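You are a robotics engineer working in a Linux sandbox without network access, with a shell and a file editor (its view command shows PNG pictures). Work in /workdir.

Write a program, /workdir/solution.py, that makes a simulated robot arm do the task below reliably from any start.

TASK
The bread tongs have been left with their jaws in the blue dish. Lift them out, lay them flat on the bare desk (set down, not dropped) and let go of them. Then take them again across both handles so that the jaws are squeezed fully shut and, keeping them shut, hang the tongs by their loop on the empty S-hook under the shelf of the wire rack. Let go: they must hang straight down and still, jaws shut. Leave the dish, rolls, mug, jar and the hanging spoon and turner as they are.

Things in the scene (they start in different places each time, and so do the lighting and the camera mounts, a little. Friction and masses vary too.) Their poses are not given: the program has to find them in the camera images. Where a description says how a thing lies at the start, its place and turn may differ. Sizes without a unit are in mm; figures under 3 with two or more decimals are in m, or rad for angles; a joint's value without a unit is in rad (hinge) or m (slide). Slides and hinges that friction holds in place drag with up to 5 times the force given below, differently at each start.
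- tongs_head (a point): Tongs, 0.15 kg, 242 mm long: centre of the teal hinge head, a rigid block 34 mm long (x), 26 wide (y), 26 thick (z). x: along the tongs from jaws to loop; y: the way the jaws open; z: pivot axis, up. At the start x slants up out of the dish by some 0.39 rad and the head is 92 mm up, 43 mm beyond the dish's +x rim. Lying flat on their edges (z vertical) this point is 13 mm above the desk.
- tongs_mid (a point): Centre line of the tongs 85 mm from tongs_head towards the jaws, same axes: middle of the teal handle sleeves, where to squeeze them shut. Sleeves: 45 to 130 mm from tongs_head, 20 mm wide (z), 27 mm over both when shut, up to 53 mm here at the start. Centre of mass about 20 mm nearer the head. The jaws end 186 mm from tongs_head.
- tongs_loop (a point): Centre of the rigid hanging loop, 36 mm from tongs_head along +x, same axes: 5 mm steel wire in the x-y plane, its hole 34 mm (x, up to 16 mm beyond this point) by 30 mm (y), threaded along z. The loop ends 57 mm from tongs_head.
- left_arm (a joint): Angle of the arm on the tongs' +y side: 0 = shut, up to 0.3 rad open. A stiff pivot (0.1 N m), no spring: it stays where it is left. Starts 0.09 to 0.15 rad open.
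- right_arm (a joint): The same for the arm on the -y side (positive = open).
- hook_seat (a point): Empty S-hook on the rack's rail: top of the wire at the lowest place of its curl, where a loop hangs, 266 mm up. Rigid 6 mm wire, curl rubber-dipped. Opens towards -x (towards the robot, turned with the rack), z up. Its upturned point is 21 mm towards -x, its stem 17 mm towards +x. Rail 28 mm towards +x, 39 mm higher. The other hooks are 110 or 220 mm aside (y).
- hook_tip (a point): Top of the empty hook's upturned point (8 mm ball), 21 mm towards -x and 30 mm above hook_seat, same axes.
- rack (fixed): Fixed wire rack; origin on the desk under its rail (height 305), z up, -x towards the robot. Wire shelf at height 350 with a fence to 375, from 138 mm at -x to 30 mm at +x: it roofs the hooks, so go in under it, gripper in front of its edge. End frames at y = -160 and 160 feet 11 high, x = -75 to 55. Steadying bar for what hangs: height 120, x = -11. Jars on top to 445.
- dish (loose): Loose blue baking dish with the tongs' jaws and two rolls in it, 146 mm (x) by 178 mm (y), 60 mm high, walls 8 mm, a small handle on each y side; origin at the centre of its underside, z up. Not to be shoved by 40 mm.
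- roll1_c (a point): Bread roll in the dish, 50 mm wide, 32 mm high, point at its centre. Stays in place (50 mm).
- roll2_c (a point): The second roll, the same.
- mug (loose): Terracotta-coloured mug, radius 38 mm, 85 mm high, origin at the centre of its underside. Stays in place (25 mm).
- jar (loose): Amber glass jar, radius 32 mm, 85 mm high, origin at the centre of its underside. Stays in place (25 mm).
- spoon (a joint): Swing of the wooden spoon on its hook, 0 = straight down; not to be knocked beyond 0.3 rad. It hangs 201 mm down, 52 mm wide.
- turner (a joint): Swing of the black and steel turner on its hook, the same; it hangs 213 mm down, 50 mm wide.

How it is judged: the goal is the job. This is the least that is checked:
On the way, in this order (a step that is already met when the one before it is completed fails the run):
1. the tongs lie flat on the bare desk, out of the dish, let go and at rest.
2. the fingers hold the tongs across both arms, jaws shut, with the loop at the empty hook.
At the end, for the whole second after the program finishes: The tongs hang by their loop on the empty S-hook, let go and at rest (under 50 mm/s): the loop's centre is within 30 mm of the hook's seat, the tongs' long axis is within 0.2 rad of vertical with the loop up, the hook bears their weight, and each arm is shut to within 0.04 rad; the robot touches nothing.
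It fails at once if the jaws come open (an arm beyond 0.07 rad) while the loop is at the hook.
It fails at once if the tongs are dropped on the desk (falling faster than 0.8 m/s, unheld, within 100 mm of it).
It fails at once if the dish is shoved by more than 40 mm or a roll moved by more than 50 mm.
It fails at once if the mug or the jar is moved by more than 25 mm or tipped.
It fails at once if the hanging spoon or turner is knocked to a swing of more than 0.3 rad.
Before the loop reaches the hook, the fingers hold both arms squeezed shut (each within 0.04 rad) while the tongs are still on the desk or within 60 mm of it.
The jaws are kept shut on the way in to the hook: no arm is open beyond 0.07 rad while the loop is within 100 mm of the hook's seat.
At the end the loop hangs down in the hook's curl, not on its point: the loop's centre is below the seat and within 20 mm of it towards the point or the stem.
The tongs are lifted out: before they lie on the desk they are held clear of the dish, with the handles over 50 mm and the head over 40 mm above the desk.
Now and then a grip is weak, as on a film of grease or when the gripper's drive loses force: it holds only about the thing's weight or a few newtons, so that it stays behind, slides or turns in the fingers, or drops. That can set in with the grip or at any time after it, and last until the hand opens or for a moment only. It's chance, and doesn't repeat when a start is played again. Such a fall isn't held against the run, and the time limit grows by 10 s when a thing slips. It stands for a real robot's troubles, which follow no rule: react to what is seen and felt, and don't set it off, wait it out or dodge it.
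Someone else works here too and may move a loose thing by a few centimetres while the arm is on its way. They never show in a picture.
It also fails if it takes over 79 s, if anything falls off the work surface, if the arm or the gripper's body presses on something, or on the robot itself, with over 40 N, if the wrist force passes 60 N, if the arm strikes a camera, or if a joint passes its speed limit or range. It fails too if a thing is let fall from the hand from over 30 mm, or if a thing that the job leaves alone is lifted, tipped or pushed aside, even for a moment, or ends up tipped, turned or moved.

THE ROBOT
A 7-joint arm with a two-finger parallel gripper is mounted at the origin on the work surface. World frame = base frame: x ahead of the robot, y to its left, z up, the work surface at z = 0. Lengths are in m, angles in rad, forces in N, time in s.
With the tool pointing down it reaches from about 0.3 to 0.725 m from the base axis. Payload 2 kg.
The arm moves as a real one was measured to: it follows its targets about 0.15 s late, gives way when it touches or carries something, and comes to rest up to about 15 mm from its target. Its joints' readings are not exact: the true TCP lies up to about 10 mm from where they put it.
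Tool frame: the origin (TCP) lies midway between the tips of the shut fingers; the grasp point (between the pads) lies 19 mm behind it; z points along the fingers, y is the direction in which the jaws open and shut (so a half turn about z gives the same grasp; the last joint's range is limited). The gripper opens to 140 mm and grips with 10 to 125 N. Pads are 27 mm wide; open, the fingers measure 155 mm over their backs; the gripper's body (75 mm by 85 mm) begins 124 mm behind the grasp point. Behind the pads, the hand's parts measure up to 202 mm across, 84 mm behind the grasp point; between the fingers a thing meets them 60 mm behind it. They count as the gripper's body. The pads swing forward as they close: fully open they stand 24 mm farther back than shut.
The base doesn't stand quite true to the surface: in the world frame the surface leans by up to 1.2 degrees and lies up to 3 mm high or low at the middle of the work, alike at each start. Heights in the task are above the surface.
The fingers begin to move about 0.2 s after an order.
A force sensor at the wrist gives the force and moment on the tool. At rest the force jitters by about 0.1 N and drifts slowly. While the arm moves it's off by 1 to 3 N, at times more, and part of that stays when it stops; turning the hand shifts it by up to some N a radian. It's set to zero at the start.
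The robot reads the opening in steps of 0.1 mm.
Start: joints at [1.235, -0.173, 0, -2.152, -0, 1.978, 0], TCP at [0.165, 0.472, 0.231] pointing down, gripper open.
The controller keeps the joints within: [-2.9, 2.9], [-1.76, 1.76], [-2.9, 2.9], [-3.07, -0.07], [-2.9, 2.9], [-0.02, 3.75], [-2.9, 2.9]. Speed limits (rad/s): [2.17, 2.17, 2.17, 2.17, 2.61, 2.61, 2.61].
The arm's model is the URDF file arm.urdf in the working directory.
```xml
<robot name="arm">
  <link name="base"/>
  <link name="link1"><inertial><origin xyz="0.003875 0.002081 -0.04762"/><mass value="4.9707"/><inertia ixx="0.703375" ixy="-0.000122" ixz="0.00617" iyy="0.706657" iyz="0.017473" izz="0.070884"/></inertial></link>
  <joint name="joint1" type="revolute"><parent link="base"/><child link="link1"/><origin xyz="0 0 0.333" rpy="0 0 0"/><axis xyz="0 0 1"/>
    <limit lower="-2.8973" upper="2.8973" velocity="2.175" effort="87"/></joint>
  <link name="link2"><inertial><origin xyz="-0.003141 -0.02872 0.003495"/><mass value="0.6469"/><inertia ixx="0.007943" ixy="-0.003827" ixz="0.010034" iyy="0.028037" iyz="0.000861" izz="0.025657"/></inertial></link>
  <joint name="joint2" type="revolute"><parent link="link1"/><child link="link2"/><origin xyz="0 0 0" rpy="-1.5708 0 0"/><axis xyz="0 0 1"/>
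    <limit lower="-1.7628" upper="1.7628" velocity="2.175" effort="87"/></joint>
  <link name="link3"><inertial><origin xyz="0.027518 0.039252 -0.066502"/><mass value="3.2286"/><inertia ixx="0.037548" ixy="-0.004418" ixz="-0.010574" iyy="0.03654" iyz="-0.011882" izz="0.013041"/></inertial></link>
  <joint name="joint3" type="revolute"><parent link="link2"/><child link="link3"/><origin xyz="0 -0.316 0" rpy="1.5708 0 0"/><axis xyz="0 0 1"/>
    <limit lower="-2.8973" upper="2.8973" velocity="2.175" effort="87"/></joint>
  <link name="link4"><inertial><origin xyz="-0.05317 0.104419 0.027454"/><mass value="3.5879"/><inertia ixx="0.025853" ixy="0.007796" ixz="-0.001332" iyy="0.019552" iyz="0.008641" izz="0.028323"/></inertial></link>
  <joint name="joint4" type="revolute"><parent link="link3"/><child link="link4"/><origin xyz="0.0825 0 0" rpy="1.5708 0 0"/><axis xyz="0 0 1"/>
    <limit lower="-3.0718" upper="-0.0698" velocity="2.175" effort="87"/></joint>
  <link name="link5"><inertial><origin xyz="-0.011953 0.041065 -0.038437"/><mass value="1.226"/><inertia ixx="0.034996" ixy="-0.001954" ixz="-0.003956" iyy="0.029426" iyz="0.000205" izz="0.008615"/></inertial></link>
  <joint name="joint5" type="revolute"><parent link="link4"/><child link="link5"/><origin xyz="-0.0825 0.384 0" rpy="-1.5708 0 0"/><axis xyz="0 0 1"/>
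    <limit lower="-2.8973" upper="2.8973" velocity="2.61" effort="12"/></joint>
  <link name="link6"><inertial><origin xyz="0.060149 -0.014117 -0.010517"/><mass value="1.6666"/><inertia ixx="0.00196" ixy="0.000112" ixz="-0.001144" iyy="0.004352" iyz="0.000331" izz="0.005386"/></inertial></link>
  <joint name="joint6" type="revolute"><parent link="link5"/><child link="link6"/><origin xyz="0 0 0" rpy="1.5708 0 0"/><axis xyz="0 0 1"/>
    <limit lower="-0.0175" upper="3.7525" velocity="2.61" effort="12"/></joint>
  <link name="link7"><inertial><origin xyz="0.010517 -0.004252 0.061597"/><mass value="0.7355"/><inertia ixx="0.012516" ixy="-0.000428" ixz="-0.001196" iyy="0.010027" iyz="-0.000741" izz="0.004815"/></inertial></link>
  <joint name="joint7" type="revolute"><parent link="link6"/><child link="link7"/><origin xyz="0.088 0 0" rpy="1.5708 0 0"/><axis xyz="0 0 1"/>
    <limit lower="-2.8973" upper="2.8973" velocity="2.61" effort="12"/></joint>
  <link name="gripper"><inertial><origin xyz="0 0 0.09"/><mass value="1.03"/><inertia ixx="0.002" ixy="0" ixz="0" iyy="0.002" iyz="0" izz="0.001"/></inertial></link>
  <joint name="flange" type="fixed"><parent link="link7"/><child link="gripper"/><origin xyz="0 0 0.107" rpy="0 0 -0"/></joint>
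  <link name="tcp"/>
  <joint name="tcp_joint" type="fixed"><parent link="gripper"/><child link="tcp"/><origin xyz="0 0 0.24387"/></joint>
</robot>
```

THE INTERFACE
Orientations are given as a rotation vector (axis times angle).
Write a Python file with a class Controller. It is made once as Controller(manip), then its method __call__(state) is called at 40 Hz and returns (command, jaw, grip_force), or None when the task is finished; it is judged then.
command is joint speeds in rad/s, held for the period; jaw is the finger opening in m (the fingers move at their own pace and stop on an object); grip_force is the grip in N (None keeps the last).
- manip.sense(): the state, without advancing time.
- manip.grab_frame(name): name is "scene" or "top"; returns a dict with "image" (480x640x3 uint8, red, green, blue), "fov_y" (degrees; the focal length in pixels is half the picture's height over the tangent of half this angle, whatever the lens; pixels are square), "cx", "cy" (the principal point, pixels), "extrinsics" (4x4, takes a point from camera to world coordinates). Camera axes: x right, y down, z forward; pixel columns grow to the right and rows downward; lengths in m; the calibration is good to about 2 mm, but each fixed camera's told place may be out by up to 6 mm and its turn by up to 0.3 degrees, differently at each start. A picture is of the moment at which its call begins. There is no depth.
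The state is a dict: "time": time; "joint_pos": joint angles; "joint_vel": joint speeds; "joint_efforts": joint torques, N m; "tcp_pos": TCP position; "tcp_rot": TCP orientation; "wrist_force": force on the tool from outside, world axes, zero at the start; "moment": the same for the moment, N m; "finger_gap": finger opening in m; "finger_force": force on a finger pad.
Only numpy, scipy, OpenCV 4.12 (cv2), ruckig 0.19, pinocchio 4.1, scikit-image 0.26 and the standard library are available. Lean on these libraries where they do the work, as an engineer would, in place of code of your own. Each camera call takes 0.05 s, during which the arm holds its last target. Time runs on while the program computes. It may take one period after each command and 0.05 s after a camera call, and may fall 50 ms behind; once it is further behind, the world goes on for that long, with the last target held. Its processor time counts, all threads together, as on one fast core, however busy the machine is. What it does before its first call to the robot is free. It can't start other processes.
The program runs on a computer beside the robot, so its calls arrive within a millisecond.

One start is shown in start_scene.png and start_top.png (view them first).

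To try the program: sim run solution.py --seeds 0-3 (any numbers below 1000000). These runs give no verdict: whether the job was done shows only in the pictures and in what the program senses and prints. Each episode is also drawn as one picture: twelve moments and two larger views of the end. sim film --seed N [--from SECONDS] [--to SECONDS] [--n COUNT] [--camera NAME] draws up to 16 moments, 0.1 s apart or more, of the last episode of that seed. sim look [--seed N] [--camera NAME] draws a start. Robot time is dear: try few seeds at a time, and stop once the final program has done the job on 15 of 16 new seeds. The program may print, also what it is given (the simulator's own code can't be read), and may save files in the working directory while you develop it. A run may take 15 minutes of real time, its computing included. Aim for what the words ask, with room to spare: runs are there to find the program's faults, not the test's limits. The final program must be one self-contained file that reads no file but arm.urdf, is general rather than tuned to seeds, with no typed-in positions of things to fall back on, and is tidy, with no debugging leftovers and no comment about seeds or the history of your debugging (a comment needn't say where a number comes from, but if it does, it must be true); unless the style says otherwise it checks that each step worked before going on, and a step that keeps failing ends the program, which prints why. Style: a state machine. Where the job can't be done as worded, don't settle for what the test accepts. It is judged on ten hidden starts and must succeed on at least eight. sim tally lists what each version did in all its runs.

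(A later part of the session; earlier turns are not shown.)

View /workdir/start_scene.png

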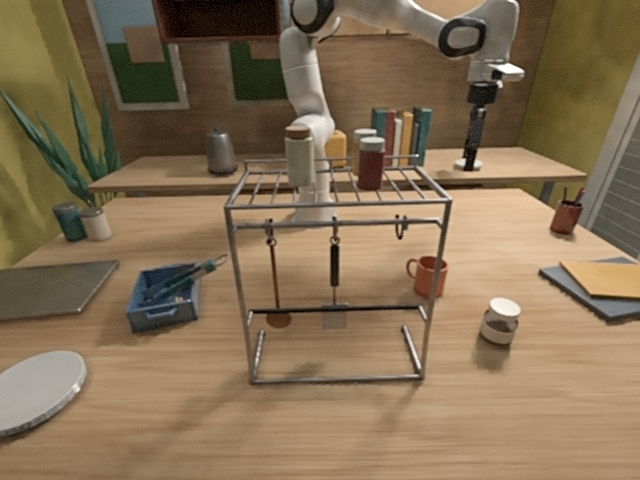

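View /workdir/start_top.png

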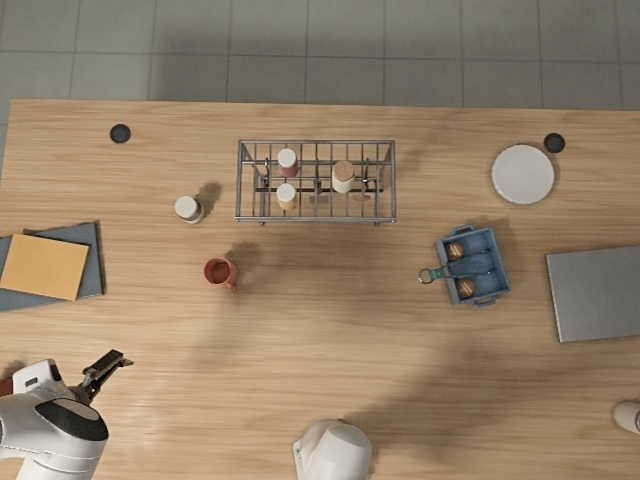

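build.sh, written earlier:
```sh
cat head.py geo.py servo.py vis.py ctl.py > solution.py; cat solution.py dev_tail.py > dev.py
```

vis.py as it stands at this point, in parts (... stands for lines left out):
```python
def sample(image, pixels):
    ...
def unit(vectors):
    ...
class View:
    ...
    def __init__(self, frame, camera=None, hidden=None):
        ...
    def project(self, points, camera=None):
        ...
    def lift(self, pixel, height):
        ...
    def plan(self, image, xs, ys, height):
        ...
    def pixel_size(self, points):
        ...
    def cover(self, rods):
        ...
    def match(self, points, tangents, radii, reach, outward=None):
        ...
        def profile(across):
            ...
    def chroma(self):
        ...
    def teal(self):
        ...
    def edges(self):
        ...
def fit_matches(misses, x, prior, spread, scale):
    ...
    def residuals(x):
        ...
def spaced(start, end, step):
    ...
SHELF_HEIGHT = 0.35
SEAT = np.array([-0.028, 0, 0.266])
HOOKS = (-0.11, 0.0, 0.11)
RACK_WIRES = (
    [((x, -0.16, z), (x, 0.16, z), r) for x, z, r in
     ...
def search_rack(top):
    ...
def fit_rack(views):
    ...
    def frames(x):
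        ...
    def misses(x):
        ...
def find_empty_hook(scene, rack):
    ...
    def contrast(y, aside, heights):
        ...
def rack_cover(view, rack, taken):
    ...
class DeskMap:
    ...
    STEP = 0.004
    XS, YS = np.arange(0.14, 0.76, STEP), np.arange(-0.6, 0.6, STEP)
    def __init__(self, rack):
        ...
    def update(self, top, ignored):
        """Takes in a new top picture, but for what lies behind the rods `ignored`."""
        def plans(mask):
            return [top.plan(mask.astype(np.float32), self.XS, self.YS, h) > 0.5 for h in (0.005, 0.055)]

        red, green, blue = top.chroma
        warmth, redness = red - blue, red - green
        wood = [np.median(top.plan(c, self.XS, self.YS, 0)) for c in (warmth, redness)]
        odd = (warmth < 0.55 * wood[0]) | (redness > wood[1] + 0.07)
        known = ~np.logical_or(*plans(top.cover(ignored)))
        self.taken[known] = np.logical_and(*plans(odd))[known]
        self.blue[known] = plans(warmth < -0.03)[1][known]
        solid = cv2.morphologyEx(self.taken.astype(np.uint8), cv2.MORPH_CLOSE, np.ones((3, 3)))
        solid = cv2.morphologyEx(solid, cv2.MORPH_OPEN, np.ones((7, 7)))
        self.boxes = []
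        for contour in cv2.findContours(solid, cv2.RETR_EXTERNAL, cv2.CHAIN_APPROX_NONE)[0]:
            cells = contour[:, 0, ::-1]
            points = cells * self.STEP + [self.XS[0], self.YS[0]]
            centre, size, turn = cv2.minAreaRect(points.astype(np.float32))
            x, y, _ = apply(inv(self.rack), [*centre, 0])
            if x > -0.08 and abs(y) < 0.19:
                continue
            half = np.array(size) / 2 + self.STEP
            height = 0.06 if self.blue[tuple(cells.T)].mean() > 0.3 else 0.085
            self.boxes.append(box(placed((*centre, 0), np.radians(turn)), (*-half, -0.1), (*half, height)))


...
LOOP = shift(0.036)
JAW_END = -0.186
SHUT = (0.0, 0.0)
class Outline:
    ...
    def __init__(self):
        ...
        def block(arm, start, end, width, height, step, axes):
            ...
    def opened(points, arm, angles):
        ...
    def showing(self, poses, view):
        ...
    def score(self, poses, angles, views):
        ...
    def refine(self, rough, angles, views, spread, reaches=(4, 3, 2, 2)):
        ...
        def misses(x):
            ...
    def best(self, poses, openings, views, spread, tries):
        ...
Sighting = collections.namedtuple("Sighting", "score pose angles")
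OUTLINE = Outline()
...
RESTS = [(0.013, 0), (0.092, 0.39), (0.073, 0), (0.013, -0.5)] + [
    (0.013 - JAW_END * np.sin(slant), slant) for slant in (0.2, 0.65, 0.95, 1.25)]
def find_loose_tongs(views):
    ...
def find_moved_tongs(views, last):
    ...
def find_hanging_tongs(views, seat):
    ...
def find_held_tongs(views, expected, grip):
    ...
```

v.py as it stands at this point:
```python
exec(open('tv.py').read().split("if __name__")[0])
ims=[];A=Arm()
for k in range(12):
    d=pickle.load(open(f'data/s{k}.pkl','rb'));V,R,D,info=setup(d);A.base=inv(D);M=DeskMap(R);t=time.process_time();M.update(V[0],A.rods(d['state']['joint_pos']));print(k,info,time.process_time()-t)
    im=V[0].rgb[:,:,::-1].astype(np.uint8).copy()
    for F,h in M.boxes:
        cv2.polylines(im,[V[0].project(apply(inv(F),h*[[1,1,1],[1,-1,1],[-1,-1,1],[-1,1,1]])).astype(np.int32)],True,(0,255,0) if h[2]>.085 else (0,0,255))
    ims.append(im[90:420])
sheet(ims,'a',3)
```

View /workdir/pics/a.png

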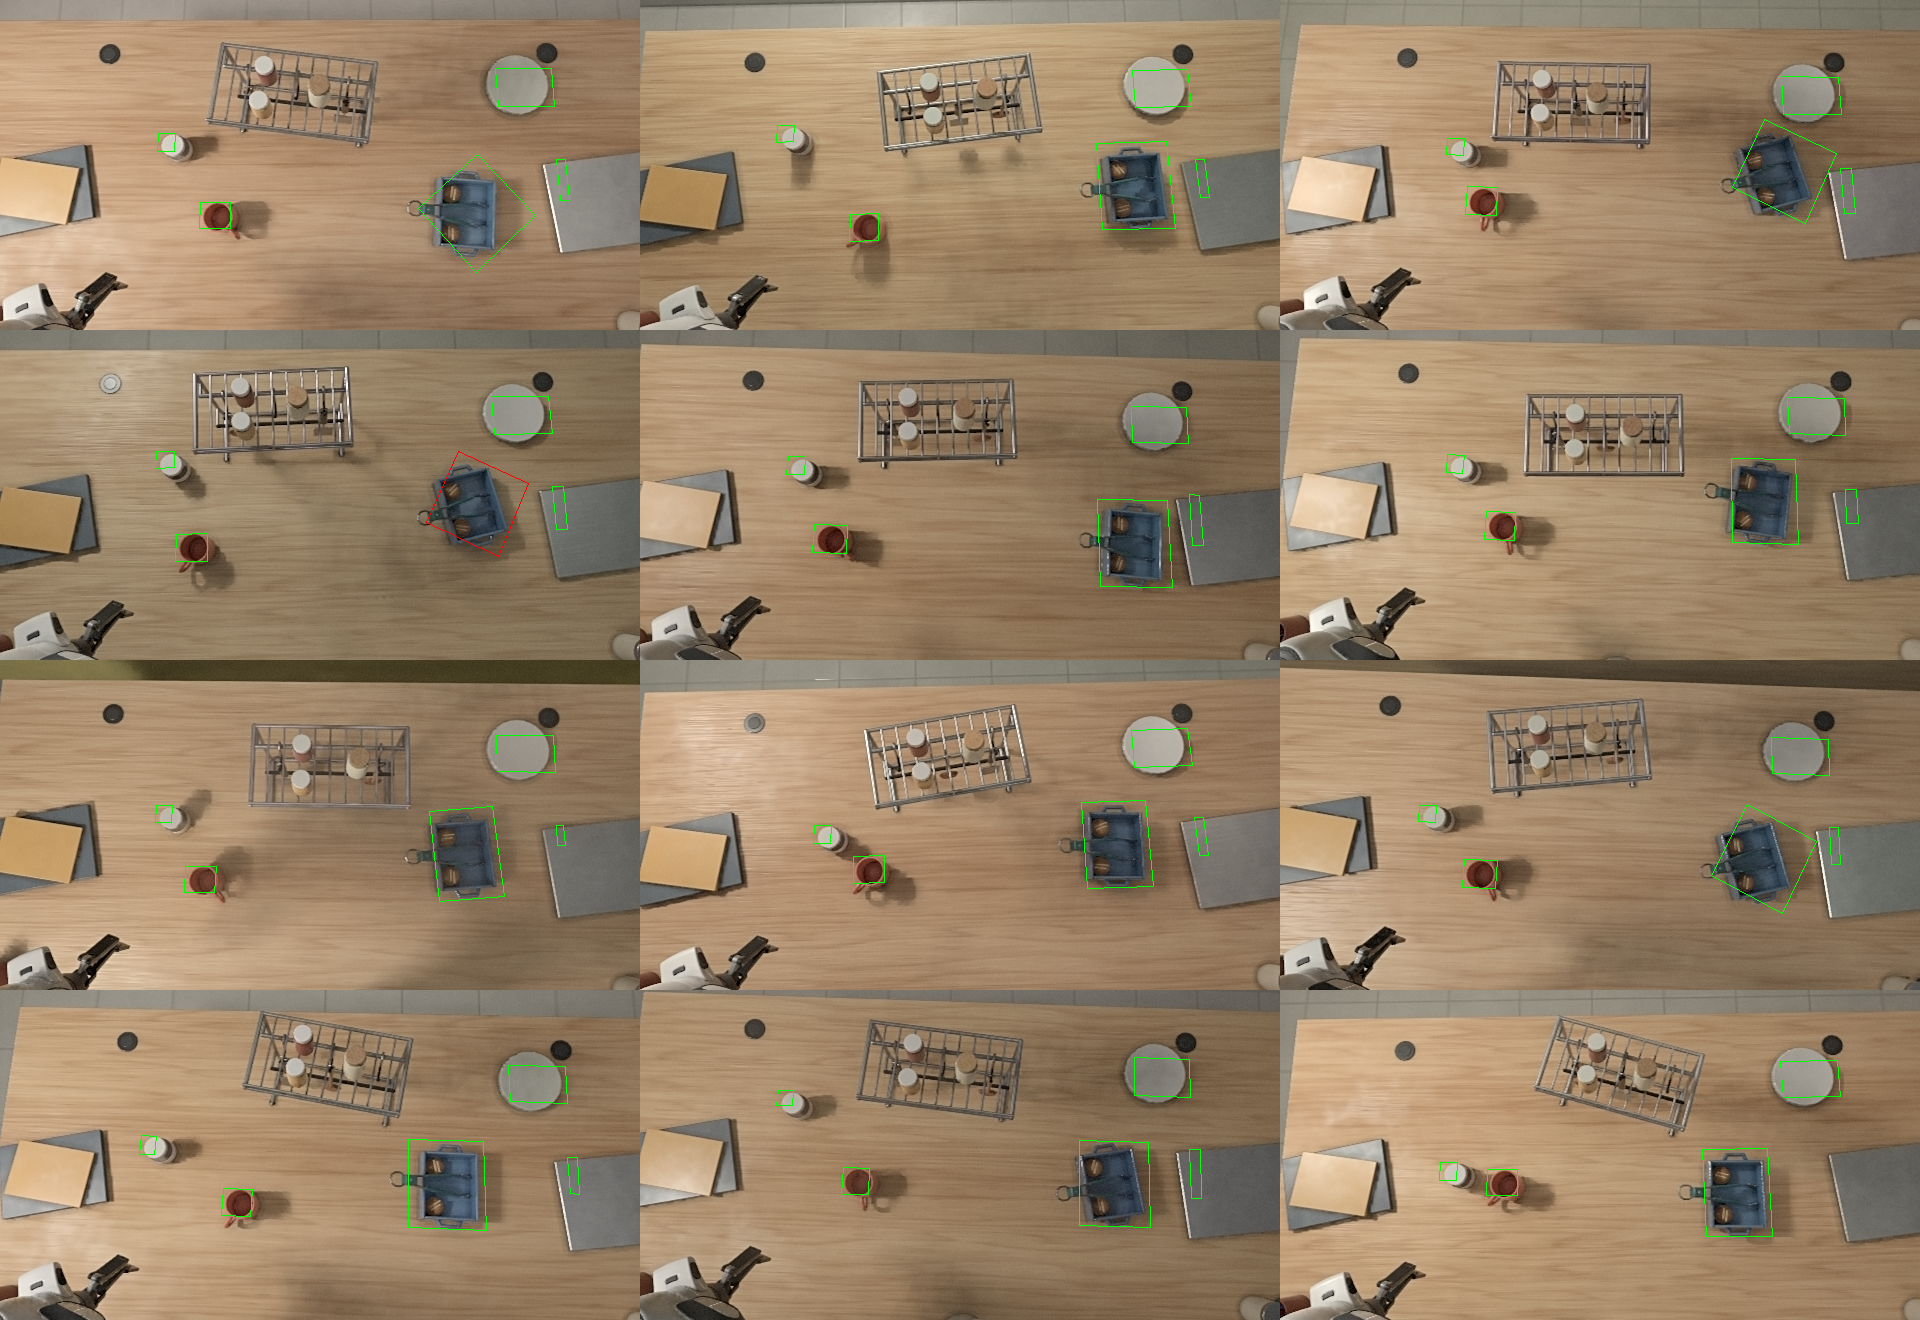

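```bash
cd /workdir; python - <<'E'
s=open('vis.py').read()
s=s.replace('''        def plans(mask):
            return [top.plan(mask.astype(np.float32), self.XS, self.YS, h) > 0.5 for h in (0.005, 0.055)]

        red, green, blue = top.chroma
        warmth, redness = red - blue, red - green
        wood = [np.median(top.plan(c, self.XS, self.YS, 0)) for c in (warmth, redness)]
        odd = (warmth < 0.55 * wood[0]) | (redness > wood[1] + 0.07)
        known = ~np.logical_or(*plans(top.cover(ignored)))
        self.taken[known] = np.logical_and(*plans(odd))[known]
        self.blue[known] = plans(warmth < -0.03)[1][known]
''','''        red, green, blue, covered = (top.plan(image, self.XS, self.YS, 0.055)
                                     for image in (*top.chroma, top.cover(ignored)))
        warmth, redness, known = red - blue, red - green, covered == 0
        odd = (warmth < 0.55 * np.median(warmth[known])) | (redness > np.median(redness[known]) + 0.07)
        self.taken[known], self.blue[known] = odd[known], warmth[known] < -0.03
''')
s=s.replace('''        for contour in cv2.findContours(solid, cv2.RETR_EXTERNAL, cv2.CHAIN_APPROX_NONE)[0]:
            cells = contour[:, 0, ::-1]
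''','''        count, labels = cv2.connectedComponents(solid)
        for label in range(1, count):
            cells = np.argwhere(labels == label)
''').replace("half = np.array(size) / 2 + self.STEP","half = np.maximum(np.array(size) / 2, 0.038)")
open('vis.py','w').write(s)
E
sh build.sh; rm log/r* 2>/dev/null; sim run dev.py --seeds 0-2
```

```text
seed 0: ran (31.48 s, 3.03 s of it while the program computed)
  peaks (forces smoothed over 0.04 s; joint_speed as a share of its limit): {'wrist_N': 8.82, 'joint_speed': 0.75}
  printed:
      0.0 s  survey   [gap 140.0 ff 0]
      0.0 s  locate   [gap 140.0 ff 0]
             loose 0.95 [ 0.392 -0.242  0.089] h1.48 s0.40 r-0.03 [0.114 0.11 ] 
      0.3 s  approach   [gap 121.9 ff 0]
             log/r642_70
             moved 0.87 [ 0.393 -0.242  0.089] h1.49 s0.40 r-0.03 [0.114 0.11 ] 
      3.5 s  grasp   [gap 77.6 ff 0]
      5.7 s  lift   [gap 23.1 ff 69]
             held 0.84 [ 0.391 -0.234  0.174] h1.49 s0.41 r0.00 [-0.001 -0.001] [ 4.899 -1.041 -0.753] [-0.001  0.002 -0.001]
      6.6 s  lay_down   [gap 23.1 ff 69]
             held 0.50 [0.368 0.003 0.054] h1.56 s0.00 r-0.00 [-0.001 -0.002] [-0.502  4.851  0.269] [ 0.     0.    -0.004]
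     12.8 s  locate   [gap 60.0 ff 0]
             loose 0.80 [ 0.365 -0.     0.015] h1.58 s0.02 r0.01 [-0.037  0.003] 
     12.9 s  approach   [gap 60.0 ff 0]
             moved 0.52 [0.365 0.    0.015] h1.58 s0.02 r0.01 [-0.037  0.004] 
     14.8 s  grasp   [gap 62.0 ff 0]
     16.8 s  lift   [gap 22.8 ff 70]
             held 0.56 [0.356 0.003 0.08 ] h1.60 s0.00 r0.00 [-0.001 -0.001] [ 2.163  5.27  -4.304] [ 0.    -0.    -0.003]
     17.7 s  carry   [gap 22.8 ff 70]
     20.6 s  aim   [gap 22.8 ff 70]
             held 0.81 [0.492 0.09  0.266] h-0.04 s0.96 r0.01 [ 0.002 -0.002] [-0.457  1.14  -0.681] [ 0.     0.001 -0.011]
     20.9 s  thread   [gap 22.8 ff 70]
     26.6 s  release   [gap 22.8 ff 70] loop [  0.439  -0.097 -11.683]
     28.5 s  verify   [gap 60.0 ff 0]
             hanging 0.94 [0.641 0.07  0.213] h-0.09 s1.53 r0.04 [-0.011 -0.012] [ -1.154  -2.765 -16.623]
             hanging 0.97 [0.638 0.07  0.212] h-0.09 s1.52 r0.04 [-0.008 -0.014] [ -4.258  -2.651 -18.364]
     30.2 s  done: the tongs hang on the hook   [gap 60.0 ff 0]
seed 1: ran (31.69 s, 3.04 s of it while the program computed)
  peaks (forces smoothed over 0.04 s; joint_speed as a share of its limit): {'wrist_N': 14.63, 'joint_speed': 0.77}
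  printed:
      0.0 s  survey   [gap 140.0 ff 0]
      0.0 s  locate   [gap 140.0 ff 0]
             loose 1.04 [ 0.437 -0.32   0.088] h1.60 s0.39 r-0.00 [0.13  0.138] 
      0.3 s  approach   [gap 117.6 ff 0]
             log/r612_145
             moved 0.89 [ 0.437 -0.32   0.088] h1.60 s0.39 r-0.00 [0.129 0.137] 
      3.8 s  grasp   [gap 80.8 ff 0]
      5.9 s  lift   [gap 23.6 ff 69]
             held 0.89 [ 0.435 -0.313  0.172] h1.61 s0.40 r0.00 [-0.    -0.001] [ 3.072  0.344 -1.636] [-0.001  0.    -0.002]
      6.9 s  lay_down   [gap 23.6 ff 69]
             held 0.69 [ 0.366 -0.069  0.057] h1.56 s0.00 r-0.01 [-0.    -0.003] [4.082 6.391 3.375] [-0.    -0.    -0.006]
     13.2 s  locate   [gap 60.0 ff 0]
             loose 0.96 [ 0.353 -0.07   0.008] h1.63 s-0.02 r-0.00 [-0.049  0.006] 
     13.2 s  approach   [gap 60.0 ff 0]
             moved 0.67 [ 0.353 -0.07   0.008] h1.64 s-0.02 r-0.00 [-0.05   0.006] 
     15.1 s  grasp   [gap 62.0 ff 0]
     17.2 s  lift   [gap 23.1 ff 70]
             held 0.76 [ 0.343 -0.067  0.077] h1.66 s-0.00 r0.00 [ 0.001 -0.002] [ 2.095  6.818 -6.957] [-0.     0.001 -0.008]
     18.1 s  carry   [gap 23.1 ff 70]
     21.0 s  aim   [gap 23.1 ff 70]
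             held 0.80 [0.453 0.131 0.261] h0.15 s0.96 r0.01 [ 0.002 -0.004] [-8.845  2.771  3.717] [-0.     0.    -0.018]
     21.4 s  thread   [gap 23.1 ff 70]
     26.7 s  release   [gap 23.1 ff 70] loop [  0.523  -0.143 -11.114]
     28.7 s  verify   [gap 60.0 ff 0]
             hanging 0.83 [0.611 0.141 0.215] h-0.06 s1.50 r0.07 [-0.002 -0.012] [ -3.297  -6.056 -14.815]
             hanging 0.86 [0.61  0.142 0.214] h-0.04 s1.50 r0.07 [-0.004 -0.008] [ -4.723  -5.634 -16.024]
     30.4 s  done: the tongs hang on the hook   [gap 60.0 ff 0]
seed 2: ran (31.77 s, 3.0 s of it while the program computed)
  peaks (forces smoothed over 0.04 s; joint_speed as a share of its limit): {'wrist_N': 10.11, 'joint_speed': 0.77}
  printed:
      0.0 s  survey   [gap 140.0 ff 0]
      0.0 s  locate   [gap 140.0 ff 0]
             loose 0.99 [ 0.394 -0.325  0.09 ] h1.50 s0.41 r-0.00 [0.125 0.118] 
      0.3 s  approach   [gap 117.6 ff 0]
             log/r650_82
             moved 0.90 [ 0.394 -0.325  0.09 ] h1.50 s0.41 r-0.00 [0.125 0.118] 
      3.6 s  grasp   [gap 79.0 ff 0]
      5.7 s  lift   [gap 23.1 ff 70]
             held 0.89 [ 0.396 -0.316  0.169] h1.50 s0.41 r0.01 [ 0.    -0.002] [ 3.01  -3.499 -6.331] [-0.001  0.001 -0.008]
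      6.7 s  lay_down   [gap 23.1 ff 69]
             held 0.49 [ 0.401 -0.045  0.058] h1.56 s-0.00 r-0.01 [-0.001 -0.004] [-1.363  1.584  1.06 ] [-0.     0.001 -0.009]
     12.9 s  locate   [gap 60.0 ff 0]
             loose 0.77 [ 0.4   -0.051  0.015] h1.51 s0.02 r-0.00 [-0.025  0.008] 
     12.9 s  approach   [gap 60.0 ff 0]
             moved 0.54 [ 0.399 -0.051  0.015] h1.51 s0.02 r-0.00 [-0.025  0.009] 
     14.9 s  grasp   [gap 62.0 ff 0]
     17.0 s  lift   [gap 23.0 ff 70]
             held 0.61 [ 0.393 -0.047  0.081] h1.52 s-0.00 r0.01 [-0.    -0.002] [ 2.014  2.994 -2.505] [-0.     0.    -0.006]
     17.9 s  carry   [gap 23.0 ff 70]
     20.8 s  aim   [gap 23.0 ff 70]
             held 0.94 [0.495 0.079 0.265] h0.09 s0.96 r0.00 [ 0.    -0.003] [-4.876  3.157  0.999] [-0.     0.001 -0.009]
     21.2 s  thread   [gap 23.0 ff 70]
     26.8 s  release   [gap 23.0 ff 70] loop [  0.271  -0.104 -11.984]
     28.7 s  verify   [gap 60.0 ff 0]
             hanging 0.93 [0.648 0.082 0.213] h-0.08 s1.54 r0.03 [-0.015 -0.007] [ -3.19   -0.902 -17.163]
             hanging 0.95 [0.646 0.082 0.212] h-0.10 s1.53 r0.02 [-0.013 -0.012] [ -5.511  -0.44  -18.436]
     30.5 s  done: the tongs hang on the hook   [gap 60.0 ff 0]
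seed 0 drawn, picture: /workdir/pics/film_20_0.png
seed 1 drawn, picture: /workdir/pics/film_20_1.png
seed 2 drawn, picture: /workdir/pics/film_20_2.png
3 run
```

View /workdir/pics/film_20_1.png

```bash
cd /workdir; cat > an.py <<'E'
exec(open('tv.py').read().split("if __name__")[0])
FR=pickle.load(open('data/s0.pkl','rb'))
def load(n):
    log=[];sh=[];me=None
    with open('log/'+n,'rb') as f:
        while True:
            try: a,b,c=pickle.load(f)
            except EOFError: break
            log+=a;sh+=b;me=me or c
    return log,sh,me
def views(s,me): return [View(dict(FR[c][0],image=im),cam,h.astype(np.float32)) for c,im,(cam,h) in zip(('top','scene'),s[2],me['cameras'])]
def trace(n,t0,t1,step=4):
    log,sh,me=load(n);A=Arm();A.base=me['base']
    for l in [l for l in log if t0<=l['time']<=t1][::step]:
        T=A.tcp(l['joint_pos']);P=A.tcp(l['past']);x=''
        if l['grip'] is not None: g=inv(l['grip'])@LOOP;T=T@g;P=P@g
        print(f"{l['time']:.2f} {l['tag'][:9]:9}",((inv(me['seat'])@T if T[2,3]>.2 else T)[:3,3]*1e3).round(1),((T-P)[:3,3]*1e3).round(1),l['wrist_force'].round(1),l['moment'].round(2),round(l['finger_gap']*1e3,1),round(l['finger_force'],1))
def shots(n,out='a'):
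    log,sh,me=load(n);sheet([draw(views(s,me),Sighting(*s[3]),f'{s[0][5:-6]} {s[1]:.1f}',3,110) for s in sh],out,6)
E
python -c "
exec(open('an.py').read());trace('r612_145',20.8,28.8,5);trace('r612_145',9,11.6,4);shots('r612_145')"
```

View /workdir/pics/a.png

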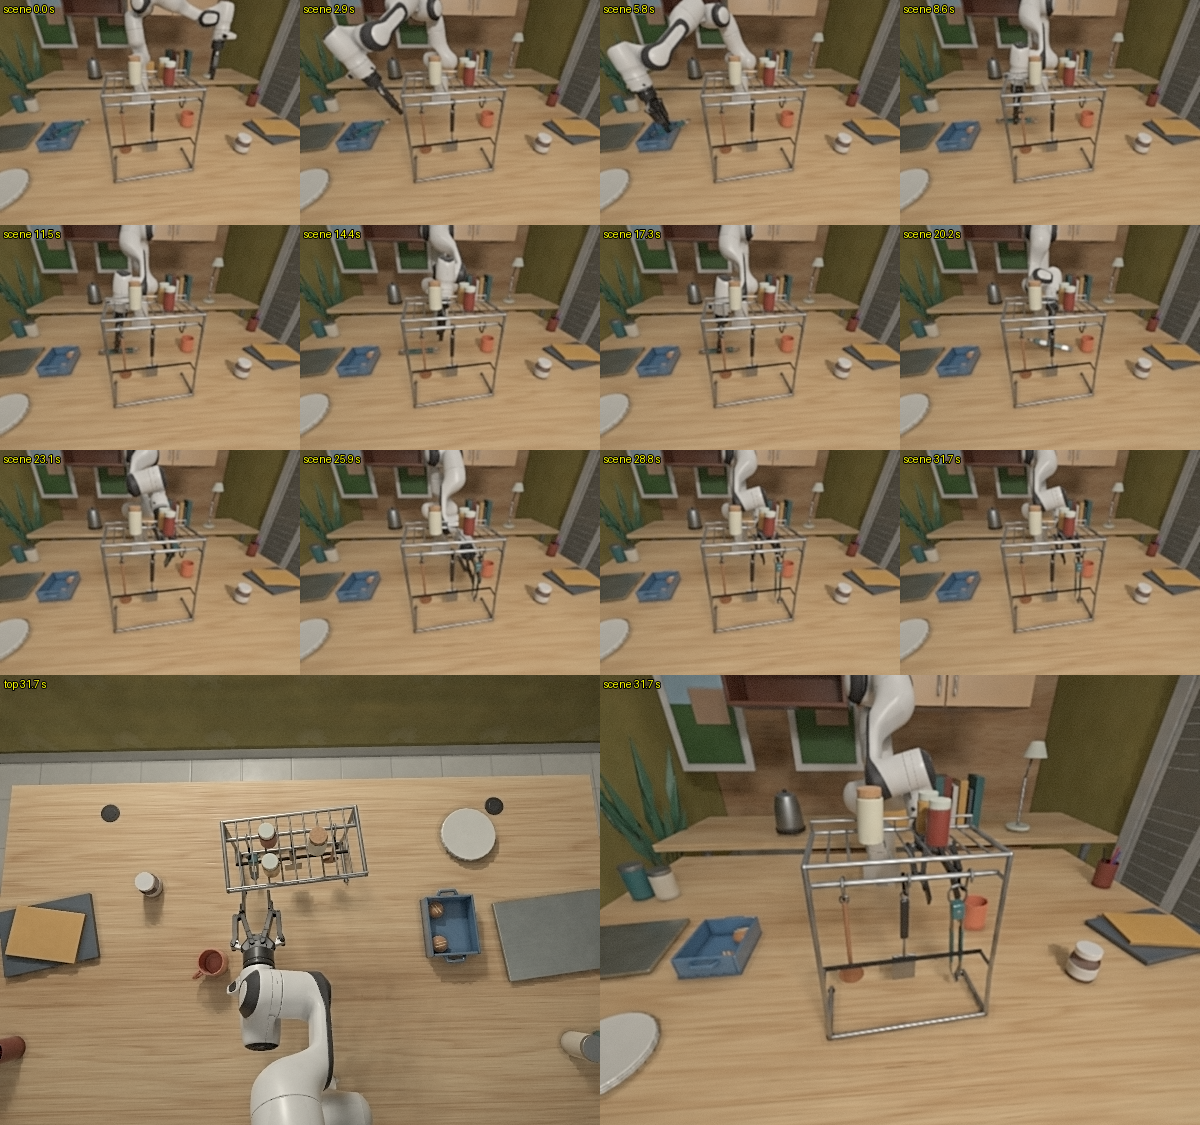

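```text
20.80 carry     [-128.2  -16.2   25.8] [-1.7  2.7  3.8] [-1.5  1.7 -0.4] [-0.14  1.77  0.08] 23.1 70.0
20.93 carry     [-130.9   -0.    32.4] [-1.8  2.8  1.9] [-1.5  2.2 -0.3] [-0.16  1.81  0.07] 23.1 70.0
21.05 aim       [-131.4    1.6   31.9] [-1.5  1.4 -0.1] [-0.9  2.  -1.1] [-0.21  1.81 -0.04] 23.1 70.0
21.18 aim       [-131.4    1.3   29.9] [-1.6  1.1 -2.1] [-0.7  2.3 -2. ] [-0.18  1.86 -0.01] 23.1 70.0
21.30 aim       [-131.4    0.7   29.1] [-1.4  0.5 -2.9] [-0.8  2.4 -1.4] [-0.18  1.83 -0.04] 23.1 70.0
21.86 thread    [-139.     3.    25.1] [-0.9  0.6 -1.8] [-0.9  2.6 -1. ] [-0.17  1.82 -0.01] 23.1 70.0
21.98 thread    [-137.9    2.6   25.9] [-1.   0.1 -0.8] [-2.2  2.  -1.5] [-0.15  1.92 -0.01] 23.1 70.0
22.11 thread    [-130.2    0.5   27.9] [-1.2 -2.   1.4] [-1.7  2.9 -1.4] [-0.18  1.98 -0.  ] 23.1 70.0
22.23 thread    [-114.6   -0.2   29. ] [-0.3 -2.3  1. ] [-0.3  2.3 -1.2] [-0.19  1.86 -0.04] 23.1 70.0
22.36 thread    [-96.9   0.4  28.8] [ 1.5 -1.1 -1.8] [-1.3  1.8 -1.5] [-0.17  1.83 -0.02] 23.1 70.0
22.48 thread    [-80.2   0.8  28.8] [ 2.4 -0.1 -4.3] [-1.   1.5 -0.9] [-0.18  1.82  0.  ] 23.1 70.0
22.61 thread    [-64.6   0.7  31.4] [ 2.1  0.3 -4.2] [-0.4  2.2 -1.1] [-0.2   1.83 -0.02] 23.1 70.0
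22.73 thread    [-51.    0.3  36.3] [ 1.9  0.3 -1.6] [-0.   1.2 -1.1] [-0.21  1.7  -0.02] 23.1 69.9
22.86 thread    [-44.4   0.1  39.7] [2.2 0.3 0.8] [ 0.5  2.6 -0.6] [-0.23  1.68 -0.05] 23.1 70.0
22.98 thread    [-44.5   0.1  39.6] [1.5 0.3 0.6] [-0.7  2.6 -0.3] [-0.18  1.79  0.02] 23.1 70.0
23.11 thread    [-46.1  -0.2  37.4] [-0.1 -0.2 -1.6] [-1.6  2.8 -1.8] [-0.22  1.9  -0.01] 23.1 70.0
23.23 thread    [-46.3  -0.2  37.3] [-0.3 -0.2 -1.6] [-0.8  2.6 -0.8] [-0.18  1.78  0.  ] 23.1 70.0
23.36 thread    [-45.7  -0.3  37.9] [-1.2 -0.4  0.1] [-1.7  2.  -0.8] [-0.23  1.86 -0.02] 23.1 70.0
23.48 thread    [-42.6  -0.   38.7] [-2.2 -0.3  3.9] [-1.5  2.1 -1. ] [-0.2   1.81 -0.03] 23.1 70.0
23.61 thread    [-37.4   0.1  35.6] [-1.9 -0.1  4.5] [-1.4  2.2 -0.6] [-0.2   1.83 -0.01] 23.1 70.0
23.73 thread    [-31.5  -0.5  29.2] [-0.8 -0.6  1.8] [-1.9  2.1 -1.9] [-0.24  1.84 -0.01] 23.1 70.0
23.86 thread    [-25.5  -0.8  22.8] [ 0.3 -0.8 -1. ] [-1.5  2.4 -1.3] [-0.25  1.86 -0.04] 23.1 70.0
23.98 thread    [-20.   -0.2  18.5] [ 0.8 -0.1 -1.6] [-0.6  3.3 -1.1] [-0.24  1.85 -0.02] 23.1 70.0
24.11 thread    [-15.2   0.7  15.8] [ 0.4  0.7 -0.6] [-1.1  2.2 -0.9] [-0.23  1.78 -0.02] 23.1 70.0
24.23 thread    [-12.    0.6  12.6] [ 0.3  0.6 -0.5] [-1.  2. -0.] [-0.26  1.74 -0.06] 23.1 70.0
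24.36 thread    [-11.    0.3   8.1] [ 0.5  0.4 -2.6] [-1.1  1.5 -1.8] [-0.2   1.93 -0.01] 23.1 70.0
24.48 thread    [-10.7   0.7   4.3] [-0.4  0.7 -3.9] [-0.4  2.6 -1.9] [-0.17  2.07 -0.01] 23.1 70.0
24.61 thread    [-9.1  0.8  3.8] [-0.5  0.8 -1.6] [-1.1  2.6 -1.3] [-0.15  2.09 -0.  ] 23.1 70.0
24.73 thread    [-7.3 -0.1  4.8] [-0.2 -0.1  2. ] [-0.4  2.8 -1.2] [-0.14  2.08  0.  ] 23.1 70.0
24.86 thread    [-6.9 -0.6  3.6] [-1.1 -0.8  3.7] [-0.9  2.  -0.6] [-0.1   2.17 -0.03] 23.1 70.0
24.98 thread    [-5.9 -0.4 -0. ] [-1.7 -0.5  2.7] [-0.9  1.7 -1.6] [-0.1   2.26 -0.01] 23.1 70.0
25.11 thread    [-4.2 -0.5 -2.8] [-0.7 -0.6  1. ] [-0.6  2.3 -0.4] [-0.05  2.34 -0.01] 23.1 70.0
25.23 thread    [-3.  -0.5 -4.8] [-0.  -0.5 -0.1] [-1.3  2.  -0.9] [-0.03  2.41 -0.01] 23.1 70.0
25.36 thread    [-2.1  0.1 -6.2] [ 0.1  0.1 -0.6] [-1.4  2.7 -2.1] [-0.01  2.46  0.  ] 23.1 70.0
25.48 thread    [-1.3  0.1 -6.7] [ 0.3  0.2 -0.2] [-1.6  2.  -1.7] [0.   2.52 0.  ] 23.1 70.0
25.61 thread    [-0.8 -0.3 -7.4] [ 0.3 -0.2  0.1] [-1.2  2.4 -1.4] [ 0.02  2.58 -0.  ] 23.1 70.0
25.73 thread    [-0.2 -0.4 -8.5] [ 0.2 -0.4 -0.2] [-1.2  1.4 -2.1] [ 0.05  2.63 -0.01] 23.1 70.0
25.86 thread    [  0.5  -0.3 -10. ] [ 0.6 -0.2 -1.1] [-1.1  2.8 -2.4] [0.07 2.7  0.01] 23.1 70.0
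25.98 thread    [  0.7  -0.4 -10.2] [ 0.7 -0.3 -1.2] [-1.7  2.7 -1.9] [0.08 2.71 0.02] 23.1 70.0
26.11 thread    [ 0.8 -0.2 -8.7] [ 0.8 -0.1  0.3] [-1.3  2.1 -1.7] [ 0.05  2.63 -0.  ] 23.1 70.0
26.23 thread    [ 0.7  0.1 -8.2] [0.7 0.2 0.8] [-1.5  2.2 -1.8] [0.07 2.66 0.  ] 23.1 70.0
26.36 thread    [ 0.7  0.1 -8. ] [0.7 0.2 1.2] [-1.2  2.3 -1.8] [ 0.06  2.61 -0.03] 23.1 70.0
26.48 thread    [ 0.7  0.1 -8.1] [0.7 0.2 2.3] [-1.4  2.2 -1.7] [ 0.05  2.62 -0.01] 23.1 70.0
26.61 thread    [ 0.6  0.1 -9.6] [0.6 0.2 2.7] [-1.4  2.5 -1.8] [ 0.06  2.61 -0.01] 23.1 70.0
26.73 release   [619.3 140.8 151.5] [0. 0. 0.] [-1.8  2.6  0.7] [0.05 2.01 0.19] 23.1 70.1
26.86 release   [619.8 140.7 151.5] [ 0.5 -0.1  0. ] [-1.6  2.9  0.2] [0.08 2.13 0.17] 23.1 70.1
26.98 release   [619.9 140.7 151.7] [ 0.5 -0.1  0.2] [-1.6  2.8 -0.3] [0.07 2.25 0.18] 23.1 70.1
27.11 release   [619.9 140.7 151.7] [ 0.5 -0.1  0.2] [-1.9  2.7 -0.7] [0.12 2.44 0.28] 27.2 2.4
27.23 release   [620.  140.7 152.2] [ 0.7 -0.1  0.7] [-1.4  2.5  0.2] [0.09 2.12 0.05] 57.8 0.0
27.36 release   [620.2 140.8 152.9] [ 0.8 -0.   1.4] [-1.6  2.3 -0.1] [0.08 2.13 0.01] 60.0 0.0
27.48 release   [620.1 140.8 152.7] [ 0.7 -0.   1.2] [-1.5  2.2 -0.2] [0.07 2.12 0.01] 60.0 0.0
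27.61 release   [619.5 140.6 152.3] [ 0.7 -0.2  0.7] [-0.8  2.8  0.3] [0.09 2.11 0.04] 60.0 0.0
27.73 release   [614.  140.3 152. ] [ 1.2 -0.4 -0.8] [-0.8  2.2 -1. ] [ 0.07  2.17 -0.01] 60.0 0.0
27.86 release   [600.9 140.4 154. ] [ 0.6  0.4 -1.9] [-0.9  2.6 -0.2] [ 0.08  2.12 -0.02] 60.0 0.0
27.98 release   [584.  140.9 158.5] [-1.5  1.2 -0.2] [-1.6  2.1 -1.1] [0.06 2.19 0.04] 60.0 0.0
28.11 release   [577.4 137.6 175.9] [ 4.3 -0.8 11.8] [-1.6  3.  -1.9] [ 0.07  2.33 -0.03] 60.0 0.0
28.23 release   [569.8 136.1 187.8] [ 8.7 -1.4 15.9] [1.  2.  1.8] [ 0.06  1.77 -0.04] 60.0 0.0
28.36 release   [546.5 138.4 183.9] [-2.7  2.4  5. ] [-0.4  1.6 -0.1] [0.04 2.02 0.03] 60.0 0.0
28.48 release   [529.7 136.8 186.9] [-7.9  1.9  0.9] [-1.8  2.4  1.2] [-0.    1.94  0.04] 60.0 0.0
28.61 release   [526.8 132.6 192.3] [-4.6 -1.6  2.6] [-1.1  1.5  1.5] [-0.03  1.79 -0.05] 60.0 0.0
28.73 verify    [528.7 131.6 191.2] [-1.9 -2.5  1. ] [-1.7  2.5  0.9] [-0.01  1.84  0.01] 60.0 0.0
9.22 lay_down  [373.6 -39.2  54.6] [ 3.6 -1.1  1.6] [-1.7  2.2 -1.8] [ 0.59  0.03 -0.06] 23.6 69.4
9.32 lay_down  [373.6 -39.1  54.6] [ 3.6 -1.1  1.6] [-1.7  2.1 -1.2] [ 0.55 -0.04 -0.03] 23.6 69.4
9.43 lay_down  [371.3 -38.9  52.6] [ 1.3 -0.9  1.6] [-1.8  2.3 -1. ] [ 0.54 -0.03 -0.03] 23.6 69.4
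9.53 lay_down  [367.6 -38.2  46.2] [-2.4 -0.2  1.7] [-2.7  2.5 -1.2] [ 0.57  0.04 -0.07] 23.6 69.4
9.62 lay_down  [367.1 -37.9  36.4] [-2.9  0.1  1.1] [-2.2  1.5 -0.6] [ 0.57  0.02 -0.04] 23.6 69.4
9.72 lay_down  [368.6 -37.8  26.3] [-1.4  0.2 -0.6] [-1.4  1.6 -2.3] [ 0.59 -0.03 -0.05] 23.6 69.4
9.82 lay_down  [369.6 -37.6  19.6] [-0.4  0.4 -3.1] [-1.3  2.3 -2.4] [ 0.63 -0.03 -0.06] 23.6 69.4
9.93 lay_down  [369.9 -37.6  18.6] [-0.1  0.4 -3.4] [-2.6  2.5 -2.3] [ 0.65  0.09 -0.07] 23.6 69.4
10.03 lay_down  [371.5 -38.2  20.2] [ 1.5 -0.2 -1.8] [-1.5  2.  -1.5] [ 0.54 -0.02 -0.05] 23.6 69.4
10.12 lay_down  [372.2 -38.4  21. ] [ 2.2 -0.4 -0.4] [-1.4  2.1 -1.3] [ 0.57 -0.04 -0.05] 23.6 69.4
10.22 lay_down  [372.1 -38.5  20.8] [ 2.1 -0.5  1.2] [-1.3  2.  -1.3] [ 0.58 -0.02 -0.04] 23.6 69.4
10.32 lay_down  [371.1 -38.6  19.5] [ 1.1 -0.6  2.3] [-1.2  1.6 -0.9] [ 0.58 -0.02 -0.06] 23.6 69.4
10.43 lay_down  [369.1 -38.6  16.9] [-0.9 -0.6  2.1] [-1.9  2.2 -1.1] [ 0.59  0.01 -0.05] 23.6 69.4
10.53 lay_down  [368.6 -38.5  13.7] [-1.4 -0.5  1.4] [-2.4  2.1  0.3] [ 0.52  0.11 -0.1 ] 23.6 70.9
10.62 lay_down  [ 368.7 -150.7    7.5] [ 0.  -0.1  0.1] [-7.   6.6 12.5] [ 1.39  1.78 -0.3 ] 23.6 80.5
10.72 lay_down  [ 368.9 -150.7    7.9] [ 0.2 -0.1  0.5] [-5.   4.1  2.6] [ 1.05  1.03 -0.19] 23.6 73.6
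10.82 lay_down  [ 368.9 -150.7    7.9] [ 0.2 -0.1  0.5] [-1.9  2.5 -0.2] [ 0.52 -0.01 -0.03] 39.8 0.0
10.93 lay_down  [ 368.8 -150.7    7.8] [ 0.1 -0.1  0.5] [-1.1  2.4  0.1] [ 0.53 -0.08 -0.03] 59.6 0.0
11.03 lay_down  [ 368.9 -150.7    7.9] [ 0.2 -0.1  0.5] [-1.7  2.2 -0.3] [ 0.5   0.01 -0.05] 60.0 0.0
11.12 lay_down  [ 368.9 -150.7    7.9] [ 0.2 -0.1  0.5] [-1.3  2.5 -0.1] [ 0.53 -0.03 -0.04] 60.0 0.0
11.22 lay_down  [ 368.9 -150.7    7.9] [ 0.2 -0.1  0.4] [-1.6  2.3 -0.3] [ 0.52  0.01 -0.06] 60.0 0.0
11.32 lay_down  [ 369.7 -150.9    9.3] [ 1.  -0.3 -1.7] [-2.2  3.1 -1.6] [ 0.59  0.03 -0.07] 60.0 0.0
11.43 lay_down  [ 371.4 -151.5   18.5] [ 2.7 -0.9 -3.8] [-1.6  2.  -2.7] [ 0.55 -0.05 -0.05] 60.0 0.0
11.53 lay_down  [ 372.  -151.5   35.5] [ 3.3 -0.8 -2.4] [-1.1  0.7 -1.1] [ 0.52 -0.06 -0.04] 60.0 0.0
```

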